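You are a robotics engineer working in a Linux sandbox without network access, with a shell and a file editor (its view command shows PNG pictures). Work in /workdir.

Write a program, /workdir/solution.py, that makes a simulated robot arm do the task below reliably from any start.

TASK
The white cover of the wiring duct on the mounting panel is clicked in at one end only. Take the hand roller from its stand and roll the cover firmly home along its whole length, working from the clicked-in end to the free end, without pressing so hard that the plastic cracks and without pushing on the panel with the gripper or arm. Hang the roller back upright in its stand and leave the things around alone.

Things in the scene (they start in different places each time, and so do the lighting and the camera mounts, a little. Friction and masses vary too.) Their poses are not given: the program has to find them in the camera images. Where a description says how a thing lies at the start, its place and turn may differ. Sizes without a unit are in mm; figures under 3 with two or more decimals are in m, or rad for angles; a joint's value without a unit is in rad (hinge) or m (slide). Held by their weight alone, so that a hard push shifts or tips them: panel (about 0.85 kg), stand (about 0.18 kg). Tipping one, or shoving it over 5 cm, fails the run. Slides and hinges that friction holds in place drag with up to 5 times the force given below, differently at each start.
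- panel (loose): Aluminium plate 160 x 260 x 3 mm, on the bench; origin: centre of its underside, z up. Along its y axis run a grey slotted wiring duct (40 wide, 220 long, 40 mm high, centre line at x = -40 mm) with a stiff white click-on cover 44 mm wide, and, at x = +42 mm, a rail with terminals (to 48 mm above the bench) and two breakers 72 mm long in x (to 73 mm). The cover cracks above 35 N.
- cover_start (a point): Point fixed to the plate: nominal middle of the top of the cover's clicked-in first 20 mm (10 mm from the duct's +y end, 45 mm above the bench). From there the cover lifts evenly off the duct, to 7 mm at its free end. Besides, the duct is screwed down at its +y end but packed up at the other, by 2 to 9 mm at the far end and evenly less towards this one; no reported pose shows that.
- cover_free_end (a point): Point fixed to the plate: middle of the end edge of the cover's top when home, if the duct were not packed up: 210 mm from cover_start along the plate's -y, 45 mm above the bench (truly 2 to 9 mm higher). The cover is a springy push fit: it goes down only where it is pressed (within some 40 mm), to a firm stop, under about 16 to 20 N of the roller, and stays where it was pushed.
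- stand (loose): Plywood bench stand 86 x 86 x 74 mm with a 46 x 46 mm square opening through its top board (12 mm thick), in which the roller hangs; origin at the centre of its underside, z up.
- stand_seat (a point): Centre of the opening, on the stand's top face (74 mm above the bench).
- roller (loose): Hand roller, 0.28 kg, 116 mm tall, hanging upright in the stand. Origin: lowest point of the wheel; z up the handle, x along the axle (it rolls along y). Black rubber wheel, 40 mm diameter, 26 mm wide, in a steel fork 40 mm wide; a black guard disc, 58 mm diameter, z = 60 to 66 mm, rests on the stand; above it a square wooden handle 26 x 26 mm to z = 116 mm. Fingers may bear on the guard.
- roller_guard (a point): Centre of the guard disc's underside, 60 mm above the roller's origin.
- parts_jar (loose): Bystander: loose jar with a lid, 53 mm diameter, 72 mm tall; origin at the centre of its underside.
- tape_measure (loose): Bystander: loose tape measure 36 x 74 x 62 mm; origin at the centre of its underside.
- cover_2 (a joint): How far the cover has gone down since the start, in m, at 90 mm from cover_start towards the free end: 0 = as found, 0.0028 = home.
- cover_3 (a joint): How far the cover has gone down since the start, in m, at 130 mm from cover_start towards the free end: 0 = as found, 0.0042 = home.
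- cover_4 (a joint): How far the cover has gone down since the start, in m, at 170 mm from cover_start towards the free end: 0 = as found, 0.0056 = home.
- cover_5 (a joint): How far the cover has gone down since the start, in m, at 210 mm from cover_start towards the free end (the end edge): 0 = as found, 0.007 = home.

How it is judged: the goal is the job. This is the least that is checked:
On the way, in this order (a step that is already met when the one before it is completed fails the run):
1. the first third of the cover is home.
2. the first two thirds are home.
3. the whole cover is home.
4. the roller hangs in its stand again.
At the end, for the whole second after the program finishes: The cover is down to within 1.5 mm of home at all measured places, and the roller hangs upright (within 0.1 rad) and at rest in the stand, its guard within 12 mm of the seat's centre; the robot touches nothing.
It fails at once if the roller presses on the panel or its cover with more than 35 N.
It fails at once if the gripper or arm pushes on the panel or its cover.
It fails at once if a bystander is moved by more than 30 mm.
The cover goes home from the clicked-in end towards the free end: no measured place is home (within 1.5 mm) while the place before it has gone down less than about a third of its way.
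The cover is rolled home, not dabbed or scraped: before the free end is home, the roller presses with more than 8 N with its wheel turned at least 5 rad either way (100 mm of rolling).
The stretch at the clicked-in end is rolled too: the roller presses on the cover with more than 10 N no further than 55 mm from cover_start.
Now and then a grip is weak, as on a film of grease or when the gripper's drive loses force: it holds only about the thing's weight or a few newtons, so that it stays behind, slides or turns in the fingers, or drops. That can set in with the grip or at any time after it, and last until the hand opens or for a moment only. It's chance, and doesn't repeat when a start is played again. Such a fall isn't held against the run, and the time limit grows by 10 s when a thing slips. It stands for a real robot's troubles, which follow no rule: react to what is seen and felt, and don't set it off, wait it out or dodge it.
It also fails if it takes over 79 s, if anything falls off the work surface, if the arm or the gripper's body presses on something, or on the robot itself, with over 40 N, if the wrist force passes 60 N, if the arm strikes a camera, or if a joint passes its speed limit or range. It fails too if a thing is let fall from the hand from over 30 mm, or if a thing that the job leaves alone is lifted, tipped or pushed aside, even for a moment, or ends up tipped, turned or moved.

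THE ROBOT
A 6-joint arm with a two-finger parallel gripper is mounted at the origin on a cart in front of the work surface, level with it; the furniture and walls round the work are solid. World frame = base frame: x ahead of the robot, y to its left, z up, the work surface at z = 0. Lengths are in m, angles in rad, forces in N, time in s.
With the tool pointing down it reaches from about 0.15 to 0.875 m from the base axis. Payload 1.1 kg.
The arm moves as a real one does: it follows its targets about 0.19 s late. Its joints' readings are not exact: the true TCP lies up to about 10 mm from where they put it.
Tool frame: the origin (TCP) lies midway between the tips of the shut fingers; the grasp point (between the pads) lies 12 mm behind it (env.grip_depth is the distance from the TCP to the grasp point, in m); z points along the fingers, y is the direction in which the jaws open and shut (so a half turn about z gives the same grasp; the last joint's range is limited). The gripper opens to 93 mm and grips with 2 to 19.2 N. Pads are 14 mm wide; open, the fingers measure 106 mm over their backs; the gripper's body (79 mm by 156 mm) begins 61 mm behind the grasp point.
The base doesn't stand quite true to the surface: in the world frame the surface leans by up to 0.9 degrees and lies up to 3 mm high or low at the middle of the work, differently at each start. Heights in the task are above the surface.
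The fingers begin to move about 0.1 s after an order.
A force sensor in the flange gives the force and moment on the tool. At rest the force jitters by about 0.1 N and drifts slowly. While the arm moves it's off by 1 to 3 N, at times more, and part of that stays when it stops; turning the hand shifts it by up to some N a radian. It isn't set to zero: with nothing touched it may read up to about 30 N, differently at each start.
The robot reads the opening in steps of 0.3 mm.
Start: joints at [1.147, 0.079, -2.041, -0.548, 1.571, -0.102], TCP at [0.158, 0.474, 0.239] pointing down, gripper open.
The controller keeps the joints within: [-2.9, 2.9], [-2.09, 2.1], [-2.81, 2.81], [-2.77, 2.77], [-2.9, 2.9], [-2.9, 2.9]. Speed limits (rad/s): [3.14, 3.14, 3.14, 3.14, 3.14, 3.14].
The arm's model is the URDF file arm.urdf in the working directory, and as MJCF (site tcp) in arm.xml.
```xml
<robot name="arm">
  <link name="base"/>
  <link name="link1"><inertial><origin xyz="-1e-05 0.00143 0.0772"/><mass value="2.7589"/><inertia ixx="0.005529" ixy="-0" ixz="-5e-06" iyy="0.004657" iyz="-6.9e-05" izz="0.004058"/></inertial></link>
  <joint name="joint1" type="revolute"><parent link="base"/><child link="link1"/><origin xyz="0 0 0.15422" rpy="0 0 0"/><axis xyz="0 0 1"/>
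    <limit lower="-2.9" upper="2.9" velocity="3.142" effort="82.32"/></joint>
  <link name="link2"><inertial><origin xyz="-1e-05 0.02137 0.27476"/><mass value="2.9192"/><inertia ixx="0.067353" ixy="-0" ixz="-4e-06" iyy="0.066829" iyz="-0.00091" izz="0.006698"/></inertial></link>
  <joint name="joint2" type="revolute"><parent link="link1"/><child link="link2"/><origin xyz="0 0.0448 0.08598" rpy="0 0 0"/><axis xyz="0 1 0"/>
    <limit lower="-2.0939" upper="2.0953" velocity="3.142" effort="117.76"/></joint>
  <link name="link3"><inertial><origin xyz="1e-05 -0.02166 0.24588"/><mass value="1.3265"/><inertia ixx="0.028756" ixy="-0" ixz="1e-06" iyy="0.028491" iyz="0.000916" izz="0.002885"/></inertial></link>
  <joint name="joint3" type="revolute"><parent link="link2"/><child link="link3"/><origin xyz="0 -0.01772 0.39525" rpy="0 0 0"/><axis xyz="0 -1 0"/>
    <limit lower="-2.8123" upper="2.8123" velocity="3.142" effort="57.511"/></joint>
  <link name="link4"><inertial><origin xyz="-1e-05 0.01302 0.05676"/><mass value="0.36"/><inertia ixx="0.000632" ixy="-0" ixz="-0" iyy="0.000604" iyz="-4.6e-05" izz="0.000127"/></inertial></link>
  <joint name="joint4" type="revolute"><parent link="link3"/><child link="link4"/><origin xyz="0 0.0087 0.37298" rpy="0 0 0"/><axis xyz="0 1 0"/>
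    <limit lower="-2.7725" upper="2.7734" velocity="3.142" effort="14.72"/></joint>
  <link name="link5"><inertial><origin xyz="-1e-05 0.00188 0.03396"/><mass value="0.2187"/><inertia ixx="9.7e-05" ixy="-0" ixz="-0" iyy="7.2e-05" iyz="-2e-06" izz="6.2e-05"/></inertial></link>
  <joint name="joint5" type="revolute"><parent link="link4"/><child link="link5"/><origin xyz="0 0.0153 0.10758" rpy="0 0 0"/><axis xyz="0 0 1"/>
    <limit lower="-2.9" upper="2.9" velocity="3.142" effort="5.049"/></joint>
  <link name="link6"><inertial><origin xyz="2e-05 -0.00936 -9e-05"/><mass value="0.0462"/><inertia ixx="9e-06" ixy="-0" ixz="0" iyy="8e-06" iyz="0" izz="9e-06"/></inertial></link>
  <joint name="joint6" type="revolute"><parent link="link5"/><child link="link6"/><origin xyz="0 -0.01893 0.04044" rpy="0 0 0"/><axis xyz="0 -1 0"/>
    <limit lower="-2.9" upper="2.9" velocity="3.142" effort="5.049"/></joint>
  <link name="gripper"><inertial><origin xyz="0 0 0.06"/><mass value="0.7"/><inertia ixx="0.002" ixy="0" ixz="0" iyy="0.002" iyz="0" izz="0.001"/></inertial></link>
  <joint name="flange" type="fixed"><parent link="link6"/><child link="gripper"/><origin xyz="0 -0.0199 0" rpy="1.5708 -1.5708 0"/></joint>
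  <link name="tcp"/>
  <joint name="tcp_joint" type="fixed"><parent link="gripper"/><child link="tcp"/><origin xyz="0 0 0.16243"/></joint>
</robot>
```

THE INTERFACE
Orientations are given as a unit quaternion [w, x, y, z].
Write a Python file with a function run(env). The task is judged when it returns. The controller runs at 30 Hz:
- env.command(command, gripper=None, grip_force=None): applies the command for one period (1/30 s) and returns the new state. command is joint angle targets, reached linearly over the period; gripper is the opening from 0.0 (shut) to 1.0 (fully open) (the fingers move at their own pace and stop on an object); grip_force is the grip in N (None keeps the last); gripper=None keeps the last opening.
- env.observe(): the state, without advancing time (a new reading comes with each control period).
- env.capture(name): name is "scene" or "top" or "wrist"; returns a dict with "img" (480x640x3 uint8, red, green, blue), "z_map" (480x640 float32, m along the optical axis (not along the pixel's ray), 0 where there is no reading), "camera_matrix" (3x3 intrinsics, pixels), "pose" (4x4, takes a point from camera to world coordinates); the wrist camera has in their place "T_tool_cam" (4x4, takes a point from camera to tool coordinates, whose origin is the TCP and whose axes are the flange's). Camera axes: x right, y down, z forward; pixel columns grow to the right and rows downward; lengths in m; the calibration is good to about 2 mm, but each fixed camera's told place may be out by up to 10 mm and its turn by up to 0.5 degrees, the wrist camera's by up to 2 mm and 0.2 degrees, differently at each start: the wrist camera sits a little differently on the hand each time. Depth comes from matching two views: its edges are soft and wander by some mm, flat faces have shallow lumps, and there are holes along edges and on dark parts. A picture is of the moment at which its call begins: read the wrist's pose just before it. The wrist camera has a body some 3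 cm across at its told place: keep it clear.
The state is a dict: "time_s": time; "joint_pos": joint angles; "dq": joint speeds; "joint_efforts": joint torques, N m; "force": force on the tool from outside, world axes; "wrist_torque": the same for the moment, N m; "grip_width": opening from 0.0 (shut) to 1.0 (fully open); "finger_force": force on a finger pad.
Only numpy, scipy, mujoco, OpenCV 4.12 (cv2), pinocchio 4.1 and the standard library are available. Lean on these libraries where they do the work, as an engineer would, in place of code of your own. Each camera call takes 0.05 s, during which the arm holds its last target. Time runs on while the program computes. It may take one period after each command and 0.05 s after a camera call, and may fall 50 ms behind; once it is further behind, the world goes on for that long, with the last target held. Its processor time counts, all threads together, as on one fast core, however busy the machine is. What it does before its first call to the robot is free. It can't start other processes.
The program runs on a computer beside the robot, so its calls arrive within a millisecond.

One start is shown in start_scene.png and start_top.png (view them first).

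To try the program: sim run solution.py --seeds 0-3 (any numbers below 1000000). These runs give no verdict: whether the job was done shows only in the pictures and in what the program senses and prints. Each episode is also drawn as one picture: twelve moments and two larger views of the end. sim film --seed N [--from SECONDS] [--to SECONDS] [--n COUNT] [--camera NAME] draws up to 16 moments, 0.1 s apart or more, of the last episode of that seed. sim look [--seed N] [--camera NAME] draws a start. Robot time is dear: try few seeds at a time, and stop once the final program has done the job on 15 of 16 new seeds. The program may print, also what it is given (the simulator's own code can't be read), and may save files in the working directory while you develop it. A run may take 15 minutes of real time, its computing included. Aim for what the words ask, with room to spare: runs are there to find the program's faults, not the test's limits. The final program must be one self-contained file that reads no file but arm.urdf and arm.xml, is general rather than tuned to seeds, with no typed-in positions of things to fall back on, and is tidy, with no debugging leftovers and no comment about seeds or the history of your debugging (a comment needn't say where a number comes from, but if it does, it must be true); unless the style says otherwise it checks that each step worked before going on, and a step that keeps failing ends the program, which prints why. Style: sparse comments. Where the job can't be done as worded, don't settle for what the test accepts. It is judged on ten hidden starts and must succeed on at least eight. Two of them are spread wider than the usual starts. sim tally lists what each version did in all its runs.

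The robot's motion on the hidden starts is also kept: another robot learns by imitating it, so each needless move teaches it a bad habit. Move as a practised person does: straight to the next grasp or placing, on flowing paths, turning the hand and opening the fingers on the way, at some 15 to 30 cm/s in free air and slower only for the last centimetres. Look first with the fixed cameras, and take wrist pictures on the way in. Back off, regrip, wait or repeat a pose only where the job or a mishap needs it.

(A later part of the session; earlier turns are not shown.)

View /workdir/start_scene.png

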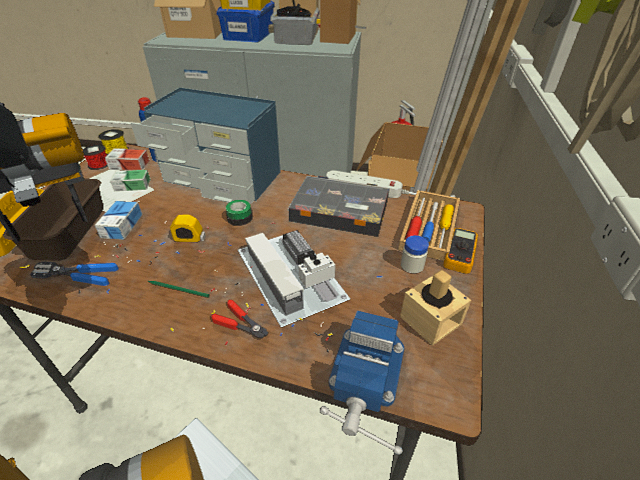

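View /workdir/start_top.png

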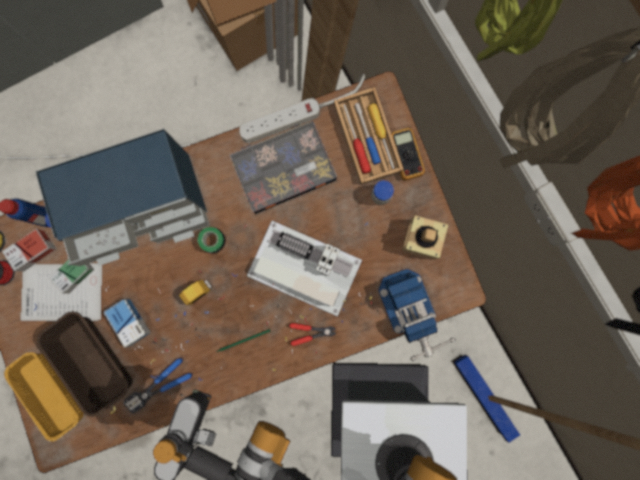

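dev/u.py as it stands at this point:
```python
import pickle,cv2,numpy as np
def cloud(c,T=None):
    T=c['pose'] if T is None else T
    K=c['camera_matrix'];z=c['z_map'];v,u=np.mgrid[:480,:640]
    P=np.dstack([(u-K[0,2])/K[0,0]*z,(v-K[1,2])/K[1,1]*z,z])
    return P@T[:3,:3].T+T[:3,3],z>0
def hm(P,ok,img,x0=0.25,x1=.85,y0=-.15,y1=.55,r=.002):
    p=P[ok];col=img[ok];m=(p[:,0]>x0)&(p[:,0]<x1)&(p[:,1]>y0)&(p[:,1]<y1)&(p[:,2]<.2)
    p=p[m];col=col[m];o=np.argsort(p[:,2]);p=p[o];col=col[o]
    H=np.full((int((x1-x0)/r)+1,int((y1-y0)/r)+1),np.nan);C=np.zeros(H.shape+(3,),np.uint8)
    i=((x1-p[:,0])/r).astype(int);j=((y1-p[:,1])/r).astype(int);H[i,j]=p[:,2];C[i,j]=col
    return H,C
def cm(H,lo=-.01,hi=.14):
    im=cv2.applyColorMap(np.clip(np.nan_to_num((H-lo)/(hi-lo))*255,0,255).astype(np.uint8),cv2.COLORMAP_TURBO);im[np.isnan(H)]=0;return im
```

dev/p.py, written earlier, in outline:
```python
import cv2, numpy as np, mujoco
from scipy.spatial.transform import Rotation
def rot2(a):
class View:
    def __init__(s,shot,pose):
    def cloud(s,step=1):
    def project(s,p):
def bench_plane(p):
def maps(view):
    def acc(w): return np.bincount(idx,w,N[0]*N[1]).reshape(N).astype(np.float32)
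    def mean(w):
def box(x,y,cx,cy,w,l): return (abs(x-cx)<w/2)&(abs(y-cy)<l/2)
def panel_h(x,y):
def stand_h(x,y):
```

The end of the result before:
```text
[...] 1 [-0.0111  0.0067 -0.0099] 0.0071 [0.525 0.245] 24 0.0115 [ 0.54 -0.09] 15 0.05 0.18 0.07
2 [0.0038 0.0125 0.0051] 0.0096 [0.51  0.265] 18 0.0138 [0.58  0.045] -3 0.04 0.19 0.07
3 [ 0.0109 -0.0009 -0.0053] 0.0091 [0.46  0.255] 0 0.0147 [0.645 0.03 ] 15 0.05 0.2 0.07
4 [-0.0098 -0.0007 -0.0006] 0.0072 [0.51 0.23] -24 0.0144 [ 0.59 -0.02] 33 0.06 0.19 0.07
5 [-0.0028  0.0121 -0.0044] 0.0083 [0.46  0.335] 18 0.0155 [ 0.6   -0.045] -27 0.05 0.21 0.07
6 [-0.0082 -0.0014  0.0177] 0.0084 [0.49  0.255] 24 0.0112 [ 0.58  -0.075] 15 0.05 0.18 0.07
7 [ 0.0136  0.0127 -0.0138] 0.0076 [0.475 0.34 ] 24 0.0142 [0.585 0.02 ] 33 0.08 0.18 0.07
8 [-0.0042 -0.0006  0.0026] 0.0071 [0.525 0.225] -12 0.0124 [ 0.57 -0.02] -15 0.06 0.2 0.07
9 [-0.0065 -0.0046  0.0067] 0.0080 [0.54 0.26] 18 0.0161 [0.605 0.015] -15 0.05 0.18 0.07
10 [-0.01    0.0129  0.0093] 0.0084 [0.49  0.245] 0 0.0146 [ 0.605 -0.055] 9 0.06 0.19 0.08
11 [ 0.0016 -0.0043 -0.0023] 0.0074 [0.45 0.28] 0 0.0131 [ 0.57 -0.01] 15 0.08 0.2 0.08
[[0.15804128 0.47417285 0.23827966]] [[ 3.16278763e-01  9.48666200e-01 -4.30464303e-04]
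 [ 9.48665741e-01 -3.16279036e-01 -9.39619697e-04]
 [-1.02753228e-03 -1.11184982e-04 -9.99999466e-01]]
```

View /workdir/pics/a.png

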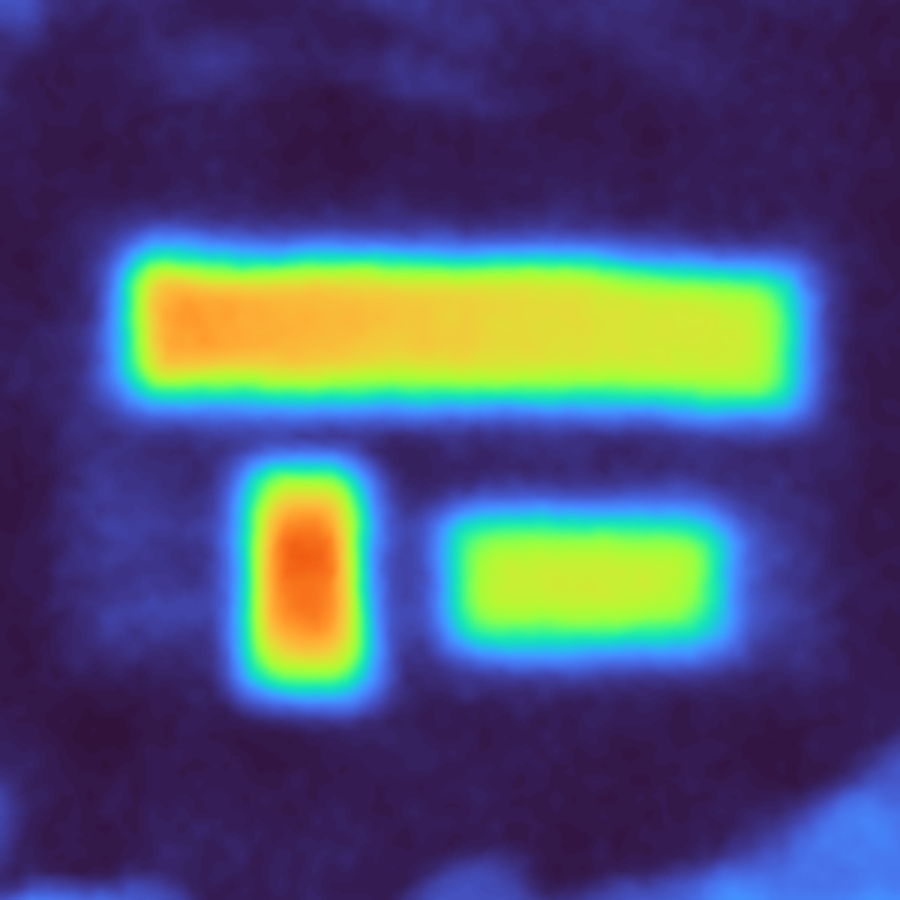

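```bash
cd /workdir; cat dev/p.py > dev/fly.py; cat >> dev/fly.py <<'E'
import pickle
m=mujoco.MjModel.from_xml_path('arm.xml');dd=mujoco.MjData(m)
def fk(q):
    dd.qpos[:]=q;mujoco.mj_kinematics(m,dd);T=np.eye(4);T[:3,3]=dd.site_xpos[0];T[:3,:3]=dd.site_xmat[0].reshape(3,3);return T
def down(a): return np.array([[np.cos(a),np.sin(a),0],[np.sin(a),-np.cos(a),0],[0,0,-1]])
def ik(q,p,R):
    q=q.copy();J=np.zeros((6,6))
    for _ in range(8):
        T=fk(q);mujoco.mj_comPos(m,dd);mujoco.mj_jacSite(m,dd,J[:3],J[3:],0)
        e=np.r_[p-T[:3,3],Rotation.from_matrix(R@T[:3,:3].T).as_rotvec()]
        if abs(e).max()<1e-6:break
        q+=np.linalg.solve(J.T@J+1e-6*np.eye(6),J.T@e)
    return q
def run(env):
    s=env.observe();top=env.capture('top');scene=env.capture('scene');H,*_=maps(View(top,top['pose']))
    a=match(H,panel_h,31,np.radians(np.arange(-180,180,6)));b=match(H,stand_h,17,np.radians(np.arange(-45,45,6)))
    q=s['joint_pos'];log=[];shots=[];cur=np.r_[fk(q)[:3,3],1.249]
    def shot():
        s=env.observe();c=env.capture('wrist');c['s']=s;c['pose']=fk(s['joint_pos'])@c['T_tool_cam'];c['tool']=fk(s['joint_pos']);shots.append(c)
    def go(g,T,at=(),grip=.6):
        nonlocal q,cur
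        n=int(T*30)
        for i in range(1,n+16):
            u=min(i/n,1);u=u**3*(10-15*u+6*u*u);x=cur+(g-cur)*u
            q=ik(q,x[:3],down(x[3]));s=env.command(q,grip);log.append((s,q.copy()))
            if i in at:shot()
        cur=g;shot()
    shot()
    go(np.r_[b[1],.2,b[2]],3,(35,45,55,70))
    go(np.r_[b[1],.15,b[2]],.7)
    go(np.r_[b[1],.2,b[2]],.7)
    go(np.r_[a[1]+rot2(a[2])@[-.04,.1],.15,a[2]],2,(40,))
    pickle.dump(dict(log=log,shots=shots,a=a,b=b,top=top,scene=scene),open('/workdir/data/fly_%d.pkl'%(b[1][0]*1000),'wb'))
    print(b, s['time_s'],log[0][0]['time_s'])
E
sim run dev/fly.py --seeds 0-2; ls data
```

```text
seed 0: ran (10.52 s, 0.23 s of it while the program computed)
  peaks (forces smoothed over 0.04 s; joint_speed as a share of its limit): {'wrist_N': 0.75, 'joint_speed': 0.34}
  printed:
    (np.float64(0.009624114783904736), array([0.605, 0.09 ]), np.float64(0.5759586531581288)) 0.0 0.4083
seed 1: ran (10.54 s, 0.24 s of it while the program computed)
  peaks (forces smoothed over 0.04 s; joint_speed as a share of its limit): {'wrist_N': 0.87, 'joint_speed': 0.32}
  printed:
    (np.float64(0.012409046727008514), array([ 0.54, -0.09]), np.float64(0.15707963267948966)) 0.0 0.425
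seed 2: ran (10.54 s, 0.24 s of it while the program computed)
  peaks (forces smoothed over 0.04 s; joint_speed as a share of its limit): {'wrist_N': 0.79, 'joint_speed': 0.25}
  printed:
    (np.float64(0.014418190353489247), array([0.58 , 0.045]), np.float64(-0.05235987755982989)) 0.0 0.425
seed 0 drawn, picture: /workdir/pics/film_17_0.png
seed 1 drawn, picture: /workdir/pics/film_17_1.png
seed 2 drawn, picture: /workdir/pics/film_17_2.png
3 run
fly_540.pkl
fly_580.pkl
fly_605.pkl
start0.pkl
start1.pkl
start10.pkl
start11.pkl
start2.pkl
start3.pkl
start4.pkl
start5.pkl
start6.pkl
start7.pkl
start8.pkl
start9.pkl
```

```bash
cd /workdir/dev; cat > v3.py <<'E'
from u import *
np.set_printoptions(precision=3,suppress=True,linewidth=160)
d=pickle.load(open('../data/fly_605.pkl','rb'))
S=d['shots']
ims=[S[i]['img'][...,::-1] for i in (1,2,3,4,5,6,8,9)]
P,ok=cloud(S[6]);ims.append(cm(np.where(ok,P[...,2],np.nan)))
cv2.imwrite('../pics/a.png',np.vstack([np.hstack(ims[i*3:i*3+3]) for i in range(3)]))
L=d['log']
for s,q in L[::5]: print('%.2f'%s['time_s'],q[:3],(s['joint_pos']-q)*1000,s['dq'][:2],s['force']-L[0][0]['force'],round(s['grip_width'],2))
E
python3 v3.py
```

View /workdir/pics/a.png

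View /workdir/pics/film_17_1.png

```text
0.41 [ 1.147  0.078 -2.043] [0.014 0.351 1.616 3.182 0.014 0.006] [-0. -0.] [0. 0. 0.] 1.0
0.57 [ 1.144  0.077 -2.045] [3.044 1.459 3.102 2.194 0.013 1.245] [ 0.    -0.007] [ 0.235  0.371 -0.443] 0.8
0.74 [ 1.129  0.071 -2.053] [14.373  5.548  7.824  2.506  0.027  5.692] [-0.047 -0.019] [-0.282  0.574 -0.524] 0.61
0.91 [ 1.098  0.059 -2.069] [31.649 11.995 16.185  4.352  0.031 13.015] [-0.131 -0.051] [-0.2    0.356 -0.704] 0.6
1.07 [ 1.045  0.042 -2.093] [53.775 17.925 24.442  6.605  0.04  23.057] [-0.243 -0.087] [-0.439  1.33   0.   ] 0.6
1.24 [ 0.969  0.022 -2.12 ] [78.628 20.375 29.057  8.657  0.036 35.14 ] [-0.372 -0.109] [-0.605  1.33  -0.291] 0.6
1.41 [ 0.871  0.008 -2.145] [103.609  16.583  27.218  10.425   0.038  47.831] [-0.507 -0.104] [ 0.576  1.934 -0.79 ] 0.6
1.62 [ 0.755  0.005 -2.158] [93.274  2.445 11.98   9.063 -0.064 44.36 ] [-0.592 -0.04 ] [2.423 0.813 1.079] 0.6
1.79 [ 0.629  0.021 -2.155] [127.767 -14.987  -1.336  12.341   0.057  59.471] [-0.62   0.002] [ 0.54   0.874 -0.993] 0.6
2.01 [ 0.504  0.056 -2.131] [101.659 -30.9   -20.461   9.192  -0.073  45.624] [-0.671  0.152] [ 4.021 -1.499 -0.025] 0.6
2.17 [ 0.39   0.107 -2.087] [119.175 -54.721 -45.27    8.208   0.049  48.331] [-0.611  0.219] [ 1.64  -0.307 -0.14 ] 0.6
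2.39 [ 0.292  0.167 -2.028] [ 81.064 -52.65  -49.726   1.658  -0.064  28.693] [-0.559  0.311] [ 4.315 -2.456 -0.999] 0.6
2.56 [ 0.213  0.229 -1.961] [ 83.314 -67.7   -71.017  -4.34    0.034  23.569] [-0.45   0.311] [ 4.313 -1.312  0.541] 0.6
2.73 [ 0.153  0.285 -1.896] [ 69.292 -67.304 -75.715 -10.803   0.009  14.938] [-0.414  0.349] [ 5.628 -1.144 -1.9  ] 0.6
2.94 [ 0.111  0.331 -1.839] [ 35.5   -42.391 -50.773 -10.303  -0.031   5.244] [-0.268  0.272] [ 7.229 -1.895 -0.093] 0.6
3.11 [ 0.084  0.363 -1.798] [ 29.593 -37.811 -47.212 -10.563   0.017   2.493] [-0.171  0.208] [ 6.601 -1.452 -0.327] 0.6
3.27 [ 0.07   0.381 -1.773] [ 18.818 -24.242 -31.346  -7.609   0.005   0.861] [-0.125  0.161] [ 6.029 -2.655  0.386] 0.6
3.44 [ 0.065  0.388 -1.764] [  8.404 -10.851 -14.639  -3.723   0.005   0.204] [-0.064  0.083] [ 5.637 -2.919  0.088] 0.6
3.61 [ 0.064  0.389 -1.763] [ 2.328 -2.939 -4.014 -1.047  0.014  0.03 ] [-0.019  0.026] [ 5.565 -2.66  -1.11 ] 0.6
3.77 [ 0.064  0.389 -1.763] [ 0.709 -0.806 -0.903 -0.214  0.019 -0.004] [-0.003  0.005] [ 5.789 -2.92  -0.584] 0.6
3.94 [ 0.064  0.389 -1.763] [ 0.332 -0.338 -0.246 -0.039  0.019 -0.001] [-0.001  0.002] [ 5.633 -2.754 -0.806] 0.6
4.16 [ 0.064  0.389 -1.763] [ 0.111 -0.174 -0.003  0.125  0.017 -0.002] [-0.001  0.001] [ 5.707 -3.27  -0.365] 0.6
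4.33 [ 0.064  0.399 -1.771] [ 0.044 -9.752  7.823 17.9    0.02  -0.001] [-0.    0.02] [ 5.368 -2.841 -0.858] 0.6
4.49 [ 0.064  0.429 -1.791] [  0.03  -29.443  21.203  47.672   0.017   0.001] [-0.    0.12] [ 6.308 -2.595  0.307] 0.6
4.66 [ 0.064  0.459 -1.807] [  0.001 -31.467  18.24   49.572   0.022  -0.003] [-0.     0.189] [ 6.455 -3.727 -0.078] 0.6
4.83 [ 0.064  0.466 -1.811] [ -0.036 -11.942   6.58   20.739   0.021  -0.001] [-0.001  0.115] [ 6.228 -3.087 -0.842] 0.6
4.99 [ 0.064  0.466 -1.811] [-0.038 -2.011  1.425  4.345  0.024 -0.   ] [0.001 0.019] [ 6.387 -3.312 -0.108] 0.6
5.16 [ 0.064  0.466 -1.811] [-0.036 -0.796  0.514  0.71   0.018 -0.001] [0.    0.003] [ 5.52  -3.344 -0.21 ] 0.6
5.33 [ 0.064  0.466 -1.811] [-0.034 -0.41   0.183  0.088  0.016 -0.   ] [0.    0.002] [ 6.091 -3.197 -0.101] 0.6
5.54 [ 0.064  0.459 -1.807] [ -0.04    7.469  -3.541 -11.271   0.02   -0.002] [-0.  0.] [ 6.032 -3.451 -0.237] 0.6
5.71 [ 0.064  0.429 -1.791] [ -0.037  30.864 -17.372 -42.162   0.023  -0.003] [ 0.001 -0.108] [ 6.707 -4.1   -0.646] 0.6
5.88 [ 0.064  0.399 -1.771] [ -0.035  33.421 -21.316 -52.759   0.021  -0.001] [-0.    -0.197] [ 6.698 -3.863 -0.111] 0.6
6.04 [ 0.064  0.389 -1.763] [ -0.035  14.795 -10.794 -27.246   0.022  -0.004] [-0.    -0.131] [ 6.617 -3.244  0.075] 0.6
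6.21 [ 0.064  0.389 -1.763] [-0.037  2.615 -2.342 -6.185  0.019 -0.004] [ 0.    -0.026] [ 6.263 -3.41  -0.493] 0.6
6.38 [ 0.064  0.389 -1.763] [-0.036  0.894 -0.745 -1.052  0.023 -0.001] [-0.001 -0.004] [ 6.807 -2.916 -1.114] 0.6
6.54 [ 0.064  0.389 -1.763] [-0.039  0.471 -0.26  -0.14   0.022 -0.005] [-0.    -0.003] [ 6.348 -3.057 -0.628] 0.6
6.76 [ 0.066  0.388 -1.764] [-1.474  0.452  0.803  0.581  0.018 -2.983] [-0.001 -0.   ] [ 6.339 -2.944 -0.476] 0.6
6.92 [ 0.078  0.386 -1.772] [-13.598   2.544   8.528   5.687  -0.006 -24.878] [ 0.028 -0.007] [ 5.988 -2.826 -0.377] 0.6
7.09 [ 0.111  0.38  -1.79 ] [-33.408   5.382  18.809  12.485  -0.011 -64.806] [ 0.133 -0.024] [ 5.907 -3.257  0.321] 0.6
7.26 [ 0.167  0.375 -1.814] [ -57.049    5.921   26.016   19.585   -0.013 -112.992] [ 0.252 -0.033] [ 6.594 -3.544 -0.604] 0.6
7.42 [ 0.242  0.374 -1.836] [ -79.882    1.361   25.983   23.972   -0.012 -157.513] [ 0.38  -0.022] [ 6.169 -3.826 -0.128] 0.6
7.59 [ 0.331  0.383 -1.848] [ -95.915   -8.887   16.408   24.112   -0.003 -188.436] [0.483 0.001] [ 7.584 -5.073 -0.848] 0.6
7.76 [ 0.422  0.403 -1.845] [-101.006  -22.91     1.043   19.849    0.012 -198.942] [0.535 0.076] [ 7.414 -5.058  0.925] 0.6
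7.92 [ 0.504  0.43  -1.828] [ -93.839  -31.462  -16.264   13.316    0.023 -186.673] [0.524 0.135] [ 7.626 -4.911  0.997] 0.6
8.14 [ 0.568  0.456 -1.805] [ -63.336  -28.906  -22.921    5.285    0.012 -129.973] [0.335 0.121] [ 7.466 -8.005  0.011] 0.6
8.31 [ 0.61   0.477 -1.785] [ -50.513  -27.097  -24.048    1.956    0.027 -103.52 ] [0.31  0.138] [ 8.227 -8.448 -0.061] 0.6
8.47 [ 0.631  0.488 -1.774] [-27.896 -17.721 -16.51    0.466   0.042 -59.445] [0.199 0.098] [ 8.218 -8.773  0.288] 0.6
8.64 [ 0.635  0.49  -1.771] [ -9.233  -7.966  -6.995   0.27    0.033 -21.261] [0.082 0.053] [ 8.34  -9.628 -0.272] 0.6
8.81 [ 0.635  0.49  -1.771] [-2.078 -2.388 -1.885  0.08   0.017 -4.516] [0.016 0.017] [ 9.028 -8.901 -0.268] 0.6
8.97 [ 0.635  0.49  -1.771] [-0.849 -0.811 -0.552  0.075  0.005 -0.782] [0.004 0.005] [ 8.866 -9.493 -0.008] 0.6
9.14 [ 0.635  0.49  -1.771] [-0.427 -0.298 -0.184  0.07   0.007 -0.098] [0.001 0.003] [ 8.649 -8.872  0.176] 0.6
```

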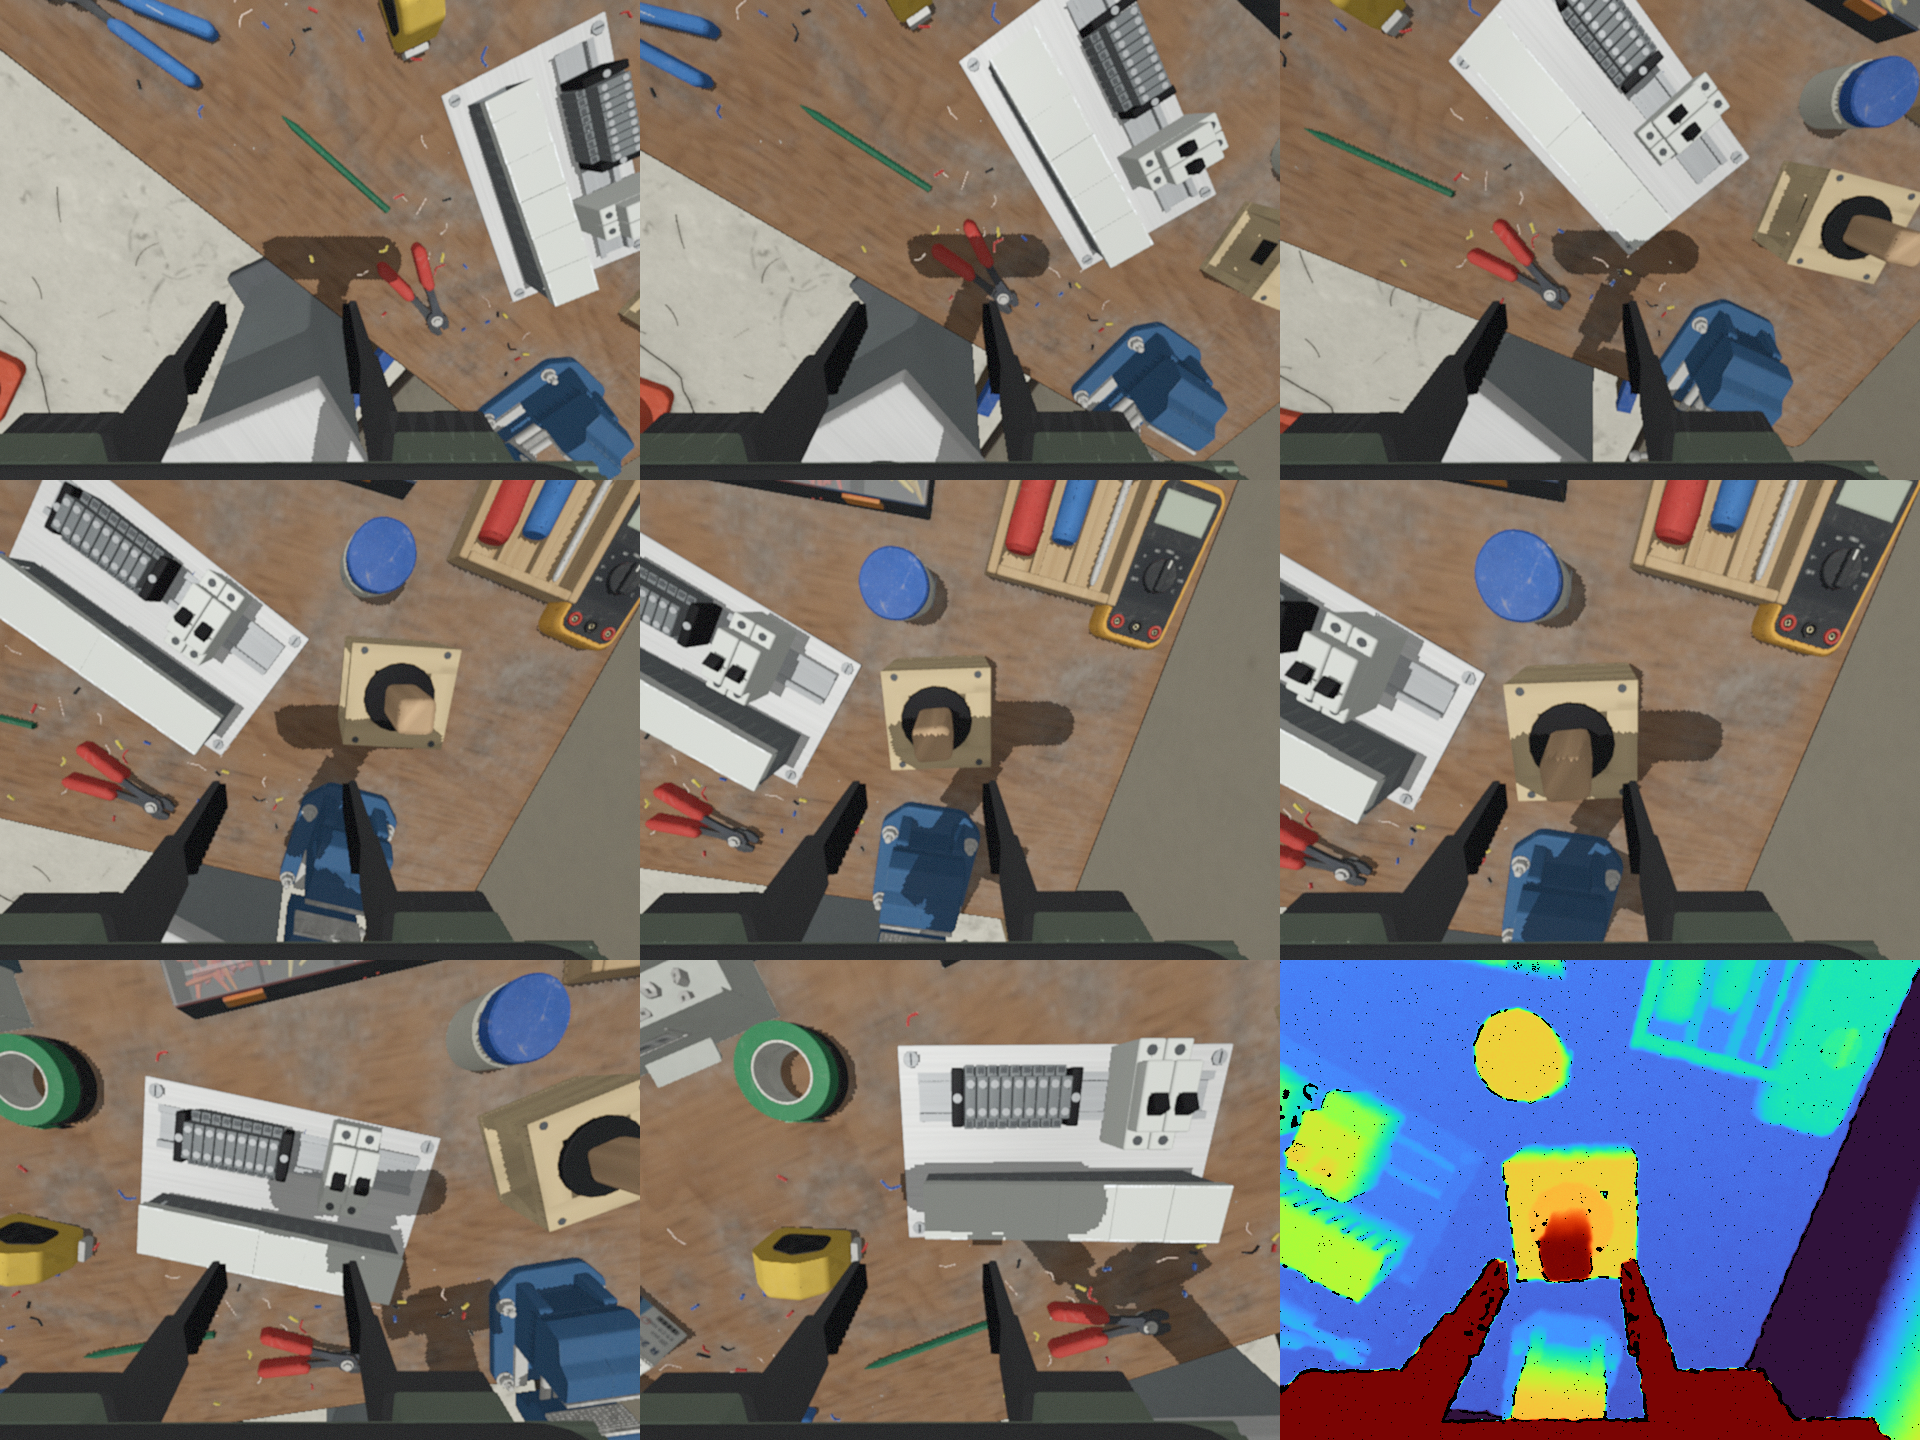

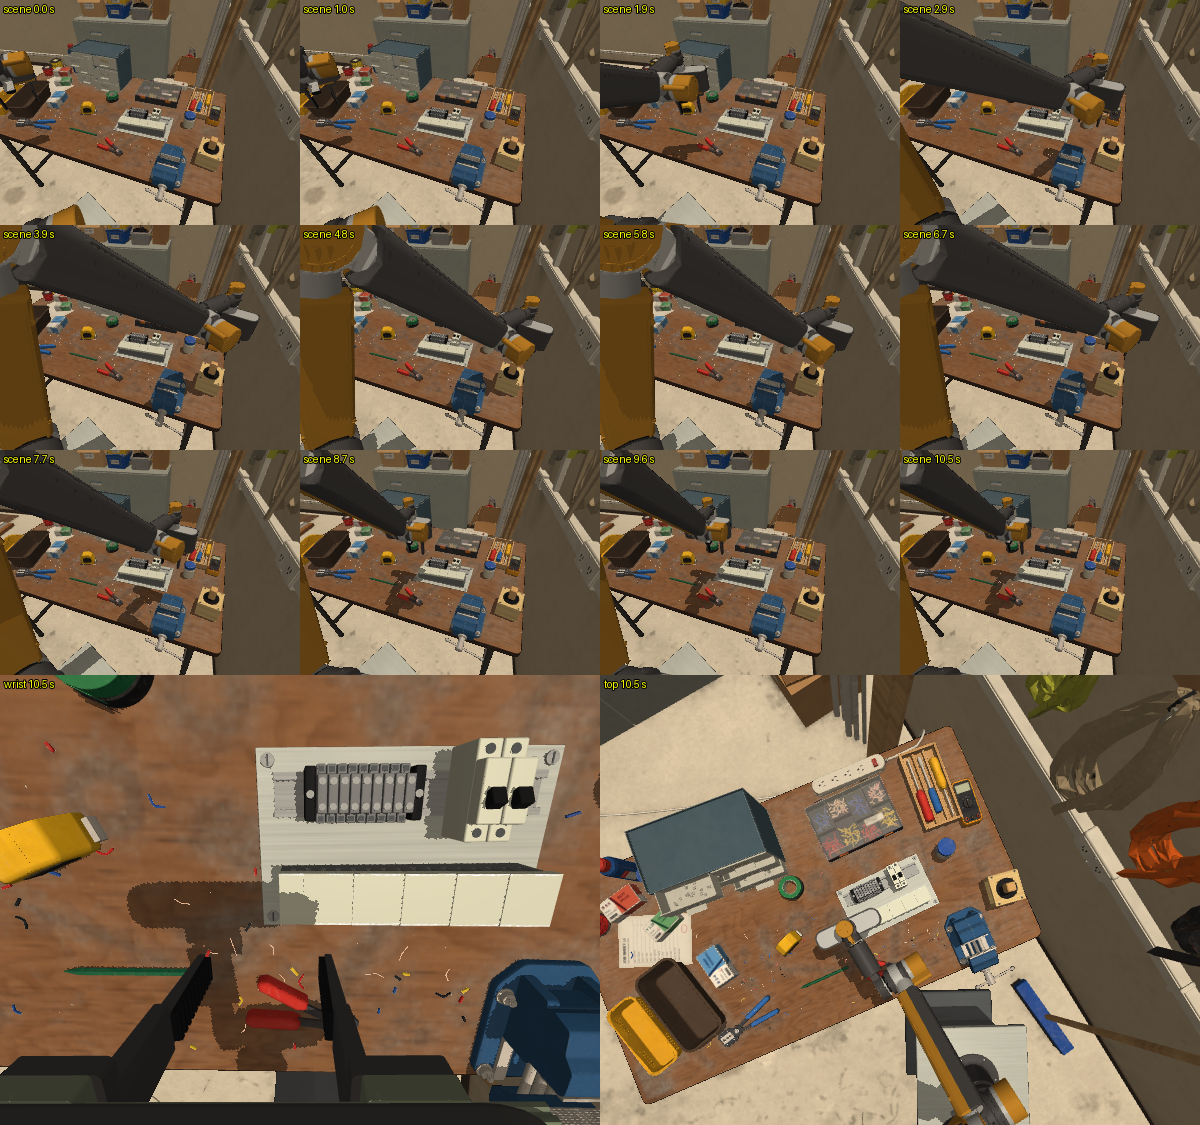

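```bash
cd /workdir/dev; cat >> p.py <<'E'
def rect_outline(w,l,step):
    pts,nrm=[],[]
    for n,half,span in (((1,0),w/2,l),((-1,0),w/2,l),((0,1),l/2,w),((0,-1),l/2,w)):
        for t in np.linspace(-.45,.45,int(span/step))*span:
            pts.append((n[0]*half-n[1]*t,n[1]*half+n[0]*t)); nrm.append(n)
    return np.array(pts),np.array(nrm,float)
def disc_outline(r,n=48):
    a=np.linspace(0,2*np.pi,n,endpoint=False); nrm=np.column_stack([np.cos(a),np.sin(a)]); return r*nrm,nrm
def fit_outline(view,outline,xy,yaw,height,reach,turn,sign,res=.0005):
    """returns xy,yaw,support"""
    for stage in range(2):
        pts,nrm=outline[0]@rot2(yaw).T,outline[1]@rot2(yaw).T
        lever=pts[:,0]*nrm[:,1]-pts[:,1]*nrm[:,0]
        A=np.column_stack([nrm,lever])
        half=int(np.ceil((1.42*reach+turn*abs(lever).max())/res))+8
        off=np.arange(-half,half+1)*res
        P=xy+pts[:,None]+off[None,:,None]*nrm[:,None]
        uv=view.project(np.dstack([P,height(P)])).astype(np.float32)
        prof=np.log(cv2.remap(view.img,uv[...,0],uv[...,1],cv2.INTER_LINEAR,borderMode=cv2.BORDER_REPLICATE).astype(np.float32)+12)
        g=np.zeros(prof.shape,np.float32); g[:,1:-1]=prof[:,:-2]-prof[:,2:]
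        g=np.maximum(sign*g,0).mean(2)
        g=cv2.GaussianBlur(g,(5,1),0)
        if stage==0:
            soft=cv2.GaussianBlur(np.minimum(g/.1,1),(5,1),0)
            d=np.arange(-reach,reach+1e-6,2*res); t=np.linspace(-turn,turn,1+2*int(turn*abs(lever).max()/(3*res)))if turn else [0]
            G=np.stack(np.meshgrid(d,d,t),-1).reshape(-1,3).astype(np.float32)
            sc=soft.ravel()[(G@(A.T/res).astype(np.float32)+(half+.5+np.arange(len(A))*len(off)).astype(np.float32)).astype(np.int32)].mean(1)
            x=G[sc.argmax()]; reach=0;turn0=turn;turn=0
        else:
            win=g[:,half-5:half+6]; k=win.argmax(1); peak=win.max(1); r=np.arange(len(A)); k=k+half-5
            a,b,c=g[r,k-1],g[r,k],g[r,k+1]
            ok=(peak>.04)&(b>=a)&(b>=c)
            e=(k-half+np.clip(.5*(a-c)/np.minimum(a-2*b+c,-1e-6),-.5,.5))*res
            x=np.zeros(3)
            for _ in range(6):
                w=ok/(1+((e-A@x)/res)**2)
                x=np.linalg.solve(A.T@(w[:,None]*A)+np.diag([1e-2,1e-2,1e-6]),A.T@(w*e))
            good=ok&(abs(e-A@x)<2*res)
        xy,yaw=xy+x[:2],yaw+x[2]
    return xy,yaw,good.mean(),np.median((e-A@x)[good])
E
cat > v4.py <<'E'
from p import *
import pickle,time
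np.set_printoptions(precision=4,suppress=True,linewidth=160)
for f in (540,580,605):
    d=pickle.load(open(f'../data/fly_{f}.pkl','rb'));a,b=d['a'],d['b'];print(f,a[1:],b[1:])
    v=View(d['top'],d['top']['pose']);c=bench_plane(v.cloud(3)[0]);Z=lambda h:(lambda P:P@c[:2]+c[2]+h)
    print(' top',fit_outline(v,rect_outline(.16,.26,.01),a[1],a[2],Z(.003),.012,.1,1,.001),fit_outline(v,rect_outline(.086,.086,.005),b[1],b[2],Z(.074),.012,.2,1,.001))
    for i,s in enumerate(d['shots']):
        v=View(s,s['pose']);t=time.time();p,_=v.cloud(4)
        c=bench_plane(p)
        o='%d'%i
        if i in(1,2,3,4,8,9):
            r=fit_outline(v,rect_outline(.16,.26,.01),a[1],a[2],Z(.003),.02,.07,1,.0007);o+=' P %s %.3f %.2f %.4f'%r
        if i in(3,4,5,6,7):
            l=(p[:,:2]-b[1])@rot2(b[2]);k=(abs(l).max(1)<.04)&(np.hypot(*l.T)>.033)&(abs(p[:,2]-Z(.074)(p[:,:2]))<.01);z=np.median(p[k,2]-p[k,:2]@c[:2])
            r=fit_outline(v,rect_outline(.086,.086,.005),b[1],b[2],Z(z-c[2]),.02,.15,1);o+=' S %s %.3f %.2f %.4f'%r+' h %.4f z %.4f'%(z-c[2],z+c[:2]@b[1])
            r=fit_outline(v,disc_outline(.029),r[0],0,Z(z-c[2]+.005),.006,0,-1);o+=' G %s %.3f %.2f %.4f'%r
        print(o,c,'%.3f'%(time.time()-t))
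E
python3 v4.py
```

```text
540 (array([0.525, 0.245]), np.float64(0.4188790204786391)) (array([ 0.54, -0.09]), np.float64(0.15707963267948966))
 top (array([0.5229, 0.2464]), np.float64(0.42016485255802877), np.float64(0.42857142857142855), np.float64(0.0008507964939902459)) (array([ 0.5398, -0.0863]), np.float64(0.2570861813372105), np.float64(0.75), np.float64(0.0009750497312444267))
0 [-0.0097  0.0114  0.0091] 0.003
1 P [0.5316 0.2394] 0.428 0.67 -0.0001 [-0.004   0.0111  0.0087] 0.019
2 P [0.5331 0.2375] 0.427 0.50 -0.0001 [0.0025 0.0107 0.0073] 0.011
3 P [0.5339 0.2353] 0.428 0.65 -0.0001 S [ 0.5509 -0.0957] 0.255 0.56 0.0001 h 0.0730 z 0.0818 G [ 0.5486 -0.0927] 0.000 0.52 0.0000 [0.002  0.0065 0.0083] 0.015
4 P [0.5342 0.2319] 0.426 0.46 -0.0000 S [ 0.551  -0.0981] 0.257 1.00 0.0003 h 0.0741 z 0.0828 G [ 0.5489 -0.0972] -0.000 0.69 -0.0004 [0.0041 0.0055 0.007 ] 0.014
5 S [ 0.5508 -0.0991] 0.254 0.81 0.0002 h 0.0742 z 0.0826 G [ 0.5483 -0.0985] -0.000 0.58 -0.0003 [0.0023 0.0026 0.0074] 0.010
6 S [ 0.5507 -0.0993] 0.255 0.82 0.0001 h 0.0744 z 0.0825 G [ 0.5485 -0.0985] -0.000 0.60 -0.0004 [0.0011 0.0021 0.0077] 0.009
7 S [ 0.5508 -0.0991] 0.254 0.81 0.0001 h 0.0743 z 0.0828 G [ 0.5483 -0.0986] -0.000 0.62 -0.0004 [0.0022 0.0027 0.0075] 0.009
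8 P [0.534  0.2351] 0.427 0.82 -0.0004 [0.0008 0.0066 0.0075] 0.007
9 P [0.5316 0.2366] 0.405 0.64 -0.0000 [-0.0022  0.0079  0.0079] 0.007
580 (array([0.505, 0.27 ]), np.float64(0.20943951023931956)) (array([0.58 , 0.045]), np.float64(-0.05235987755982989))
 top (array([0.5047, 0.2708]), np.float64(0.256057700997351), np.float64(0.9404761904761905), np.float64(0.0008178743357435735)) (array([0.5779, 0.0481]), np.float64(0.031456719699815915), np.float64(0.6764705882352942), np.float64(0.0010297910852104547))
0 [ 0.0088  0.0231 -0.0034] 0.002
1 P [0.5023 0.2713] 0.255 0.67 0.0000 [ 0.0132  0.0219 -0.0035] 0.006
2 P [0.5037 0.2691] 0.252 0.71 -0.0000 [ 0.0158  0.02   -0.0037] 0.006
3 P [0.5045 0.2672] 0.253 0.87 -0.0001 S [0.5768 0.0463] 0.013 0.69 0.0003 h 0.0733 z 0.0802 G [0.5769 0.0461] -0.000 0.67 -0.0003 [ 0.0177  0.0178 -0.0041] 0.012
4 P [0.5046 0.2654] 0.255 0.69 0.0001 S [0.5769 0.0437] 0.008 0.76 0.0004 h 0.0736 z 0.0800 G [0.5782 0.0437] -0.000 0.48 -0.0002 [ 0.016   0.014  -0.0035] 0.013
5 S [0.576  0.0447] 0.009 0.97 0.0004 h 0.0736 z 0.0797 G [0.5763 0.0446] 0.000 0.52 -0.0002 [ 0.0155  0.0131 -0.0035] 0.011
6 S [0.5762 0.0446] 0.010 0.87 0.0002 h 0.0737 z 0.0794 G [0.5766 0.0451] 0.000 0.54 -0.0003 [ 0.0146  0.014  -0.0034] 0.011
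7 S [0.576  0.0446] 0.009 0.99 0.0004 h 0.0736 z 0.0796 G [0.5764 0.0445] 0.000 0.60 -0.0004 [ 0.0154  0.0133 -0.0035] 0.011
8 P [0.5025 0.2693] 0.257 0.63 -0.0000 [ 0.0143  0.0163 -0.0035] 0.006
9 P [0.5022 0.2699] 0.258 0.58 -0.0002 [ 0.0135  0.0183 -0.0039] 0.007
605 (array([0.51, 0.31]), np.float64(0.0)) (array([0.605, 0.09 ]), np.float64(0.5759586531581288))
 top (array([0.5068, 0.3057]), np.float64(-0.000980819732331873), np.float64(0.5595238095238095), np.float64(0.000597345210634097)) (array([0.6023, 0.0894]), np.float64(0.6046611242070824), np.float64(0.8382352941176471), np.float64(0.0007438359315199141))
0 [0.0012 0.0216 0.0027] 0.002
1 P [0.507  0.3101] 0.008 0.73 0.0000 [0.0063 0.0221 0.002 ] 0.006
2 P [0.5082 0.3084] 0.007 0.74 0.0000 [0.0083 0.0206 0.0023] 0.006
3 P [0.509  0.3064] 0.007 0.79 0.0001 S [0.6036 0.0905] 0.611 0.88 0.0003 h 0.0737 z 0.0839 G [0.6038 0.0935] -0.000 0.65 -0.0002 [0.0105 0.0189 0.0021] 0.012
4 P [0.5094 0.3039] 0.008 0.57 -0.0001 S [0.604  0.0882] 0.612 0.85 0.0001 h 0.0738 z 0.0843 G [0.6038 0.0901] -0.000 0.58 -0.0004 [0.011  0.0171 0.0024] 0.016
5 S [0.6033 0.0874] 0.608 0.88 0.0004 h 0.0737 z 0.0841 G [0.6038 0.0889] -0.000 0.56 -0.0003 [0.0103 0.0151 0.0029] 0.009
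6 S [0.6033 0.0871] 0.607 0.79 0.0003 h 0.0737 z 0.0839 G [0.604  0.0889] -0.000 0.65 -0.0004 [0.0095 0.0149 0.0031] 0.009
7 S [0.6033 0.0875] 0.607 0.88 0.0003 h 0.0737 z 0.0842 G [0.6037 0.089 ] -0.000 0.52 -0.0003 [0.0103 0.015  0.0029] 0.010
8 P [0.5085 0.3062] 0.008 0.62 -0.0001 [0.0095 0.0193 0.0014] 0.007
9 P [0.5075 0.3079] 0.009 0.57 -0.0001 [0.009  0.0213 0.0002] 0.006
```

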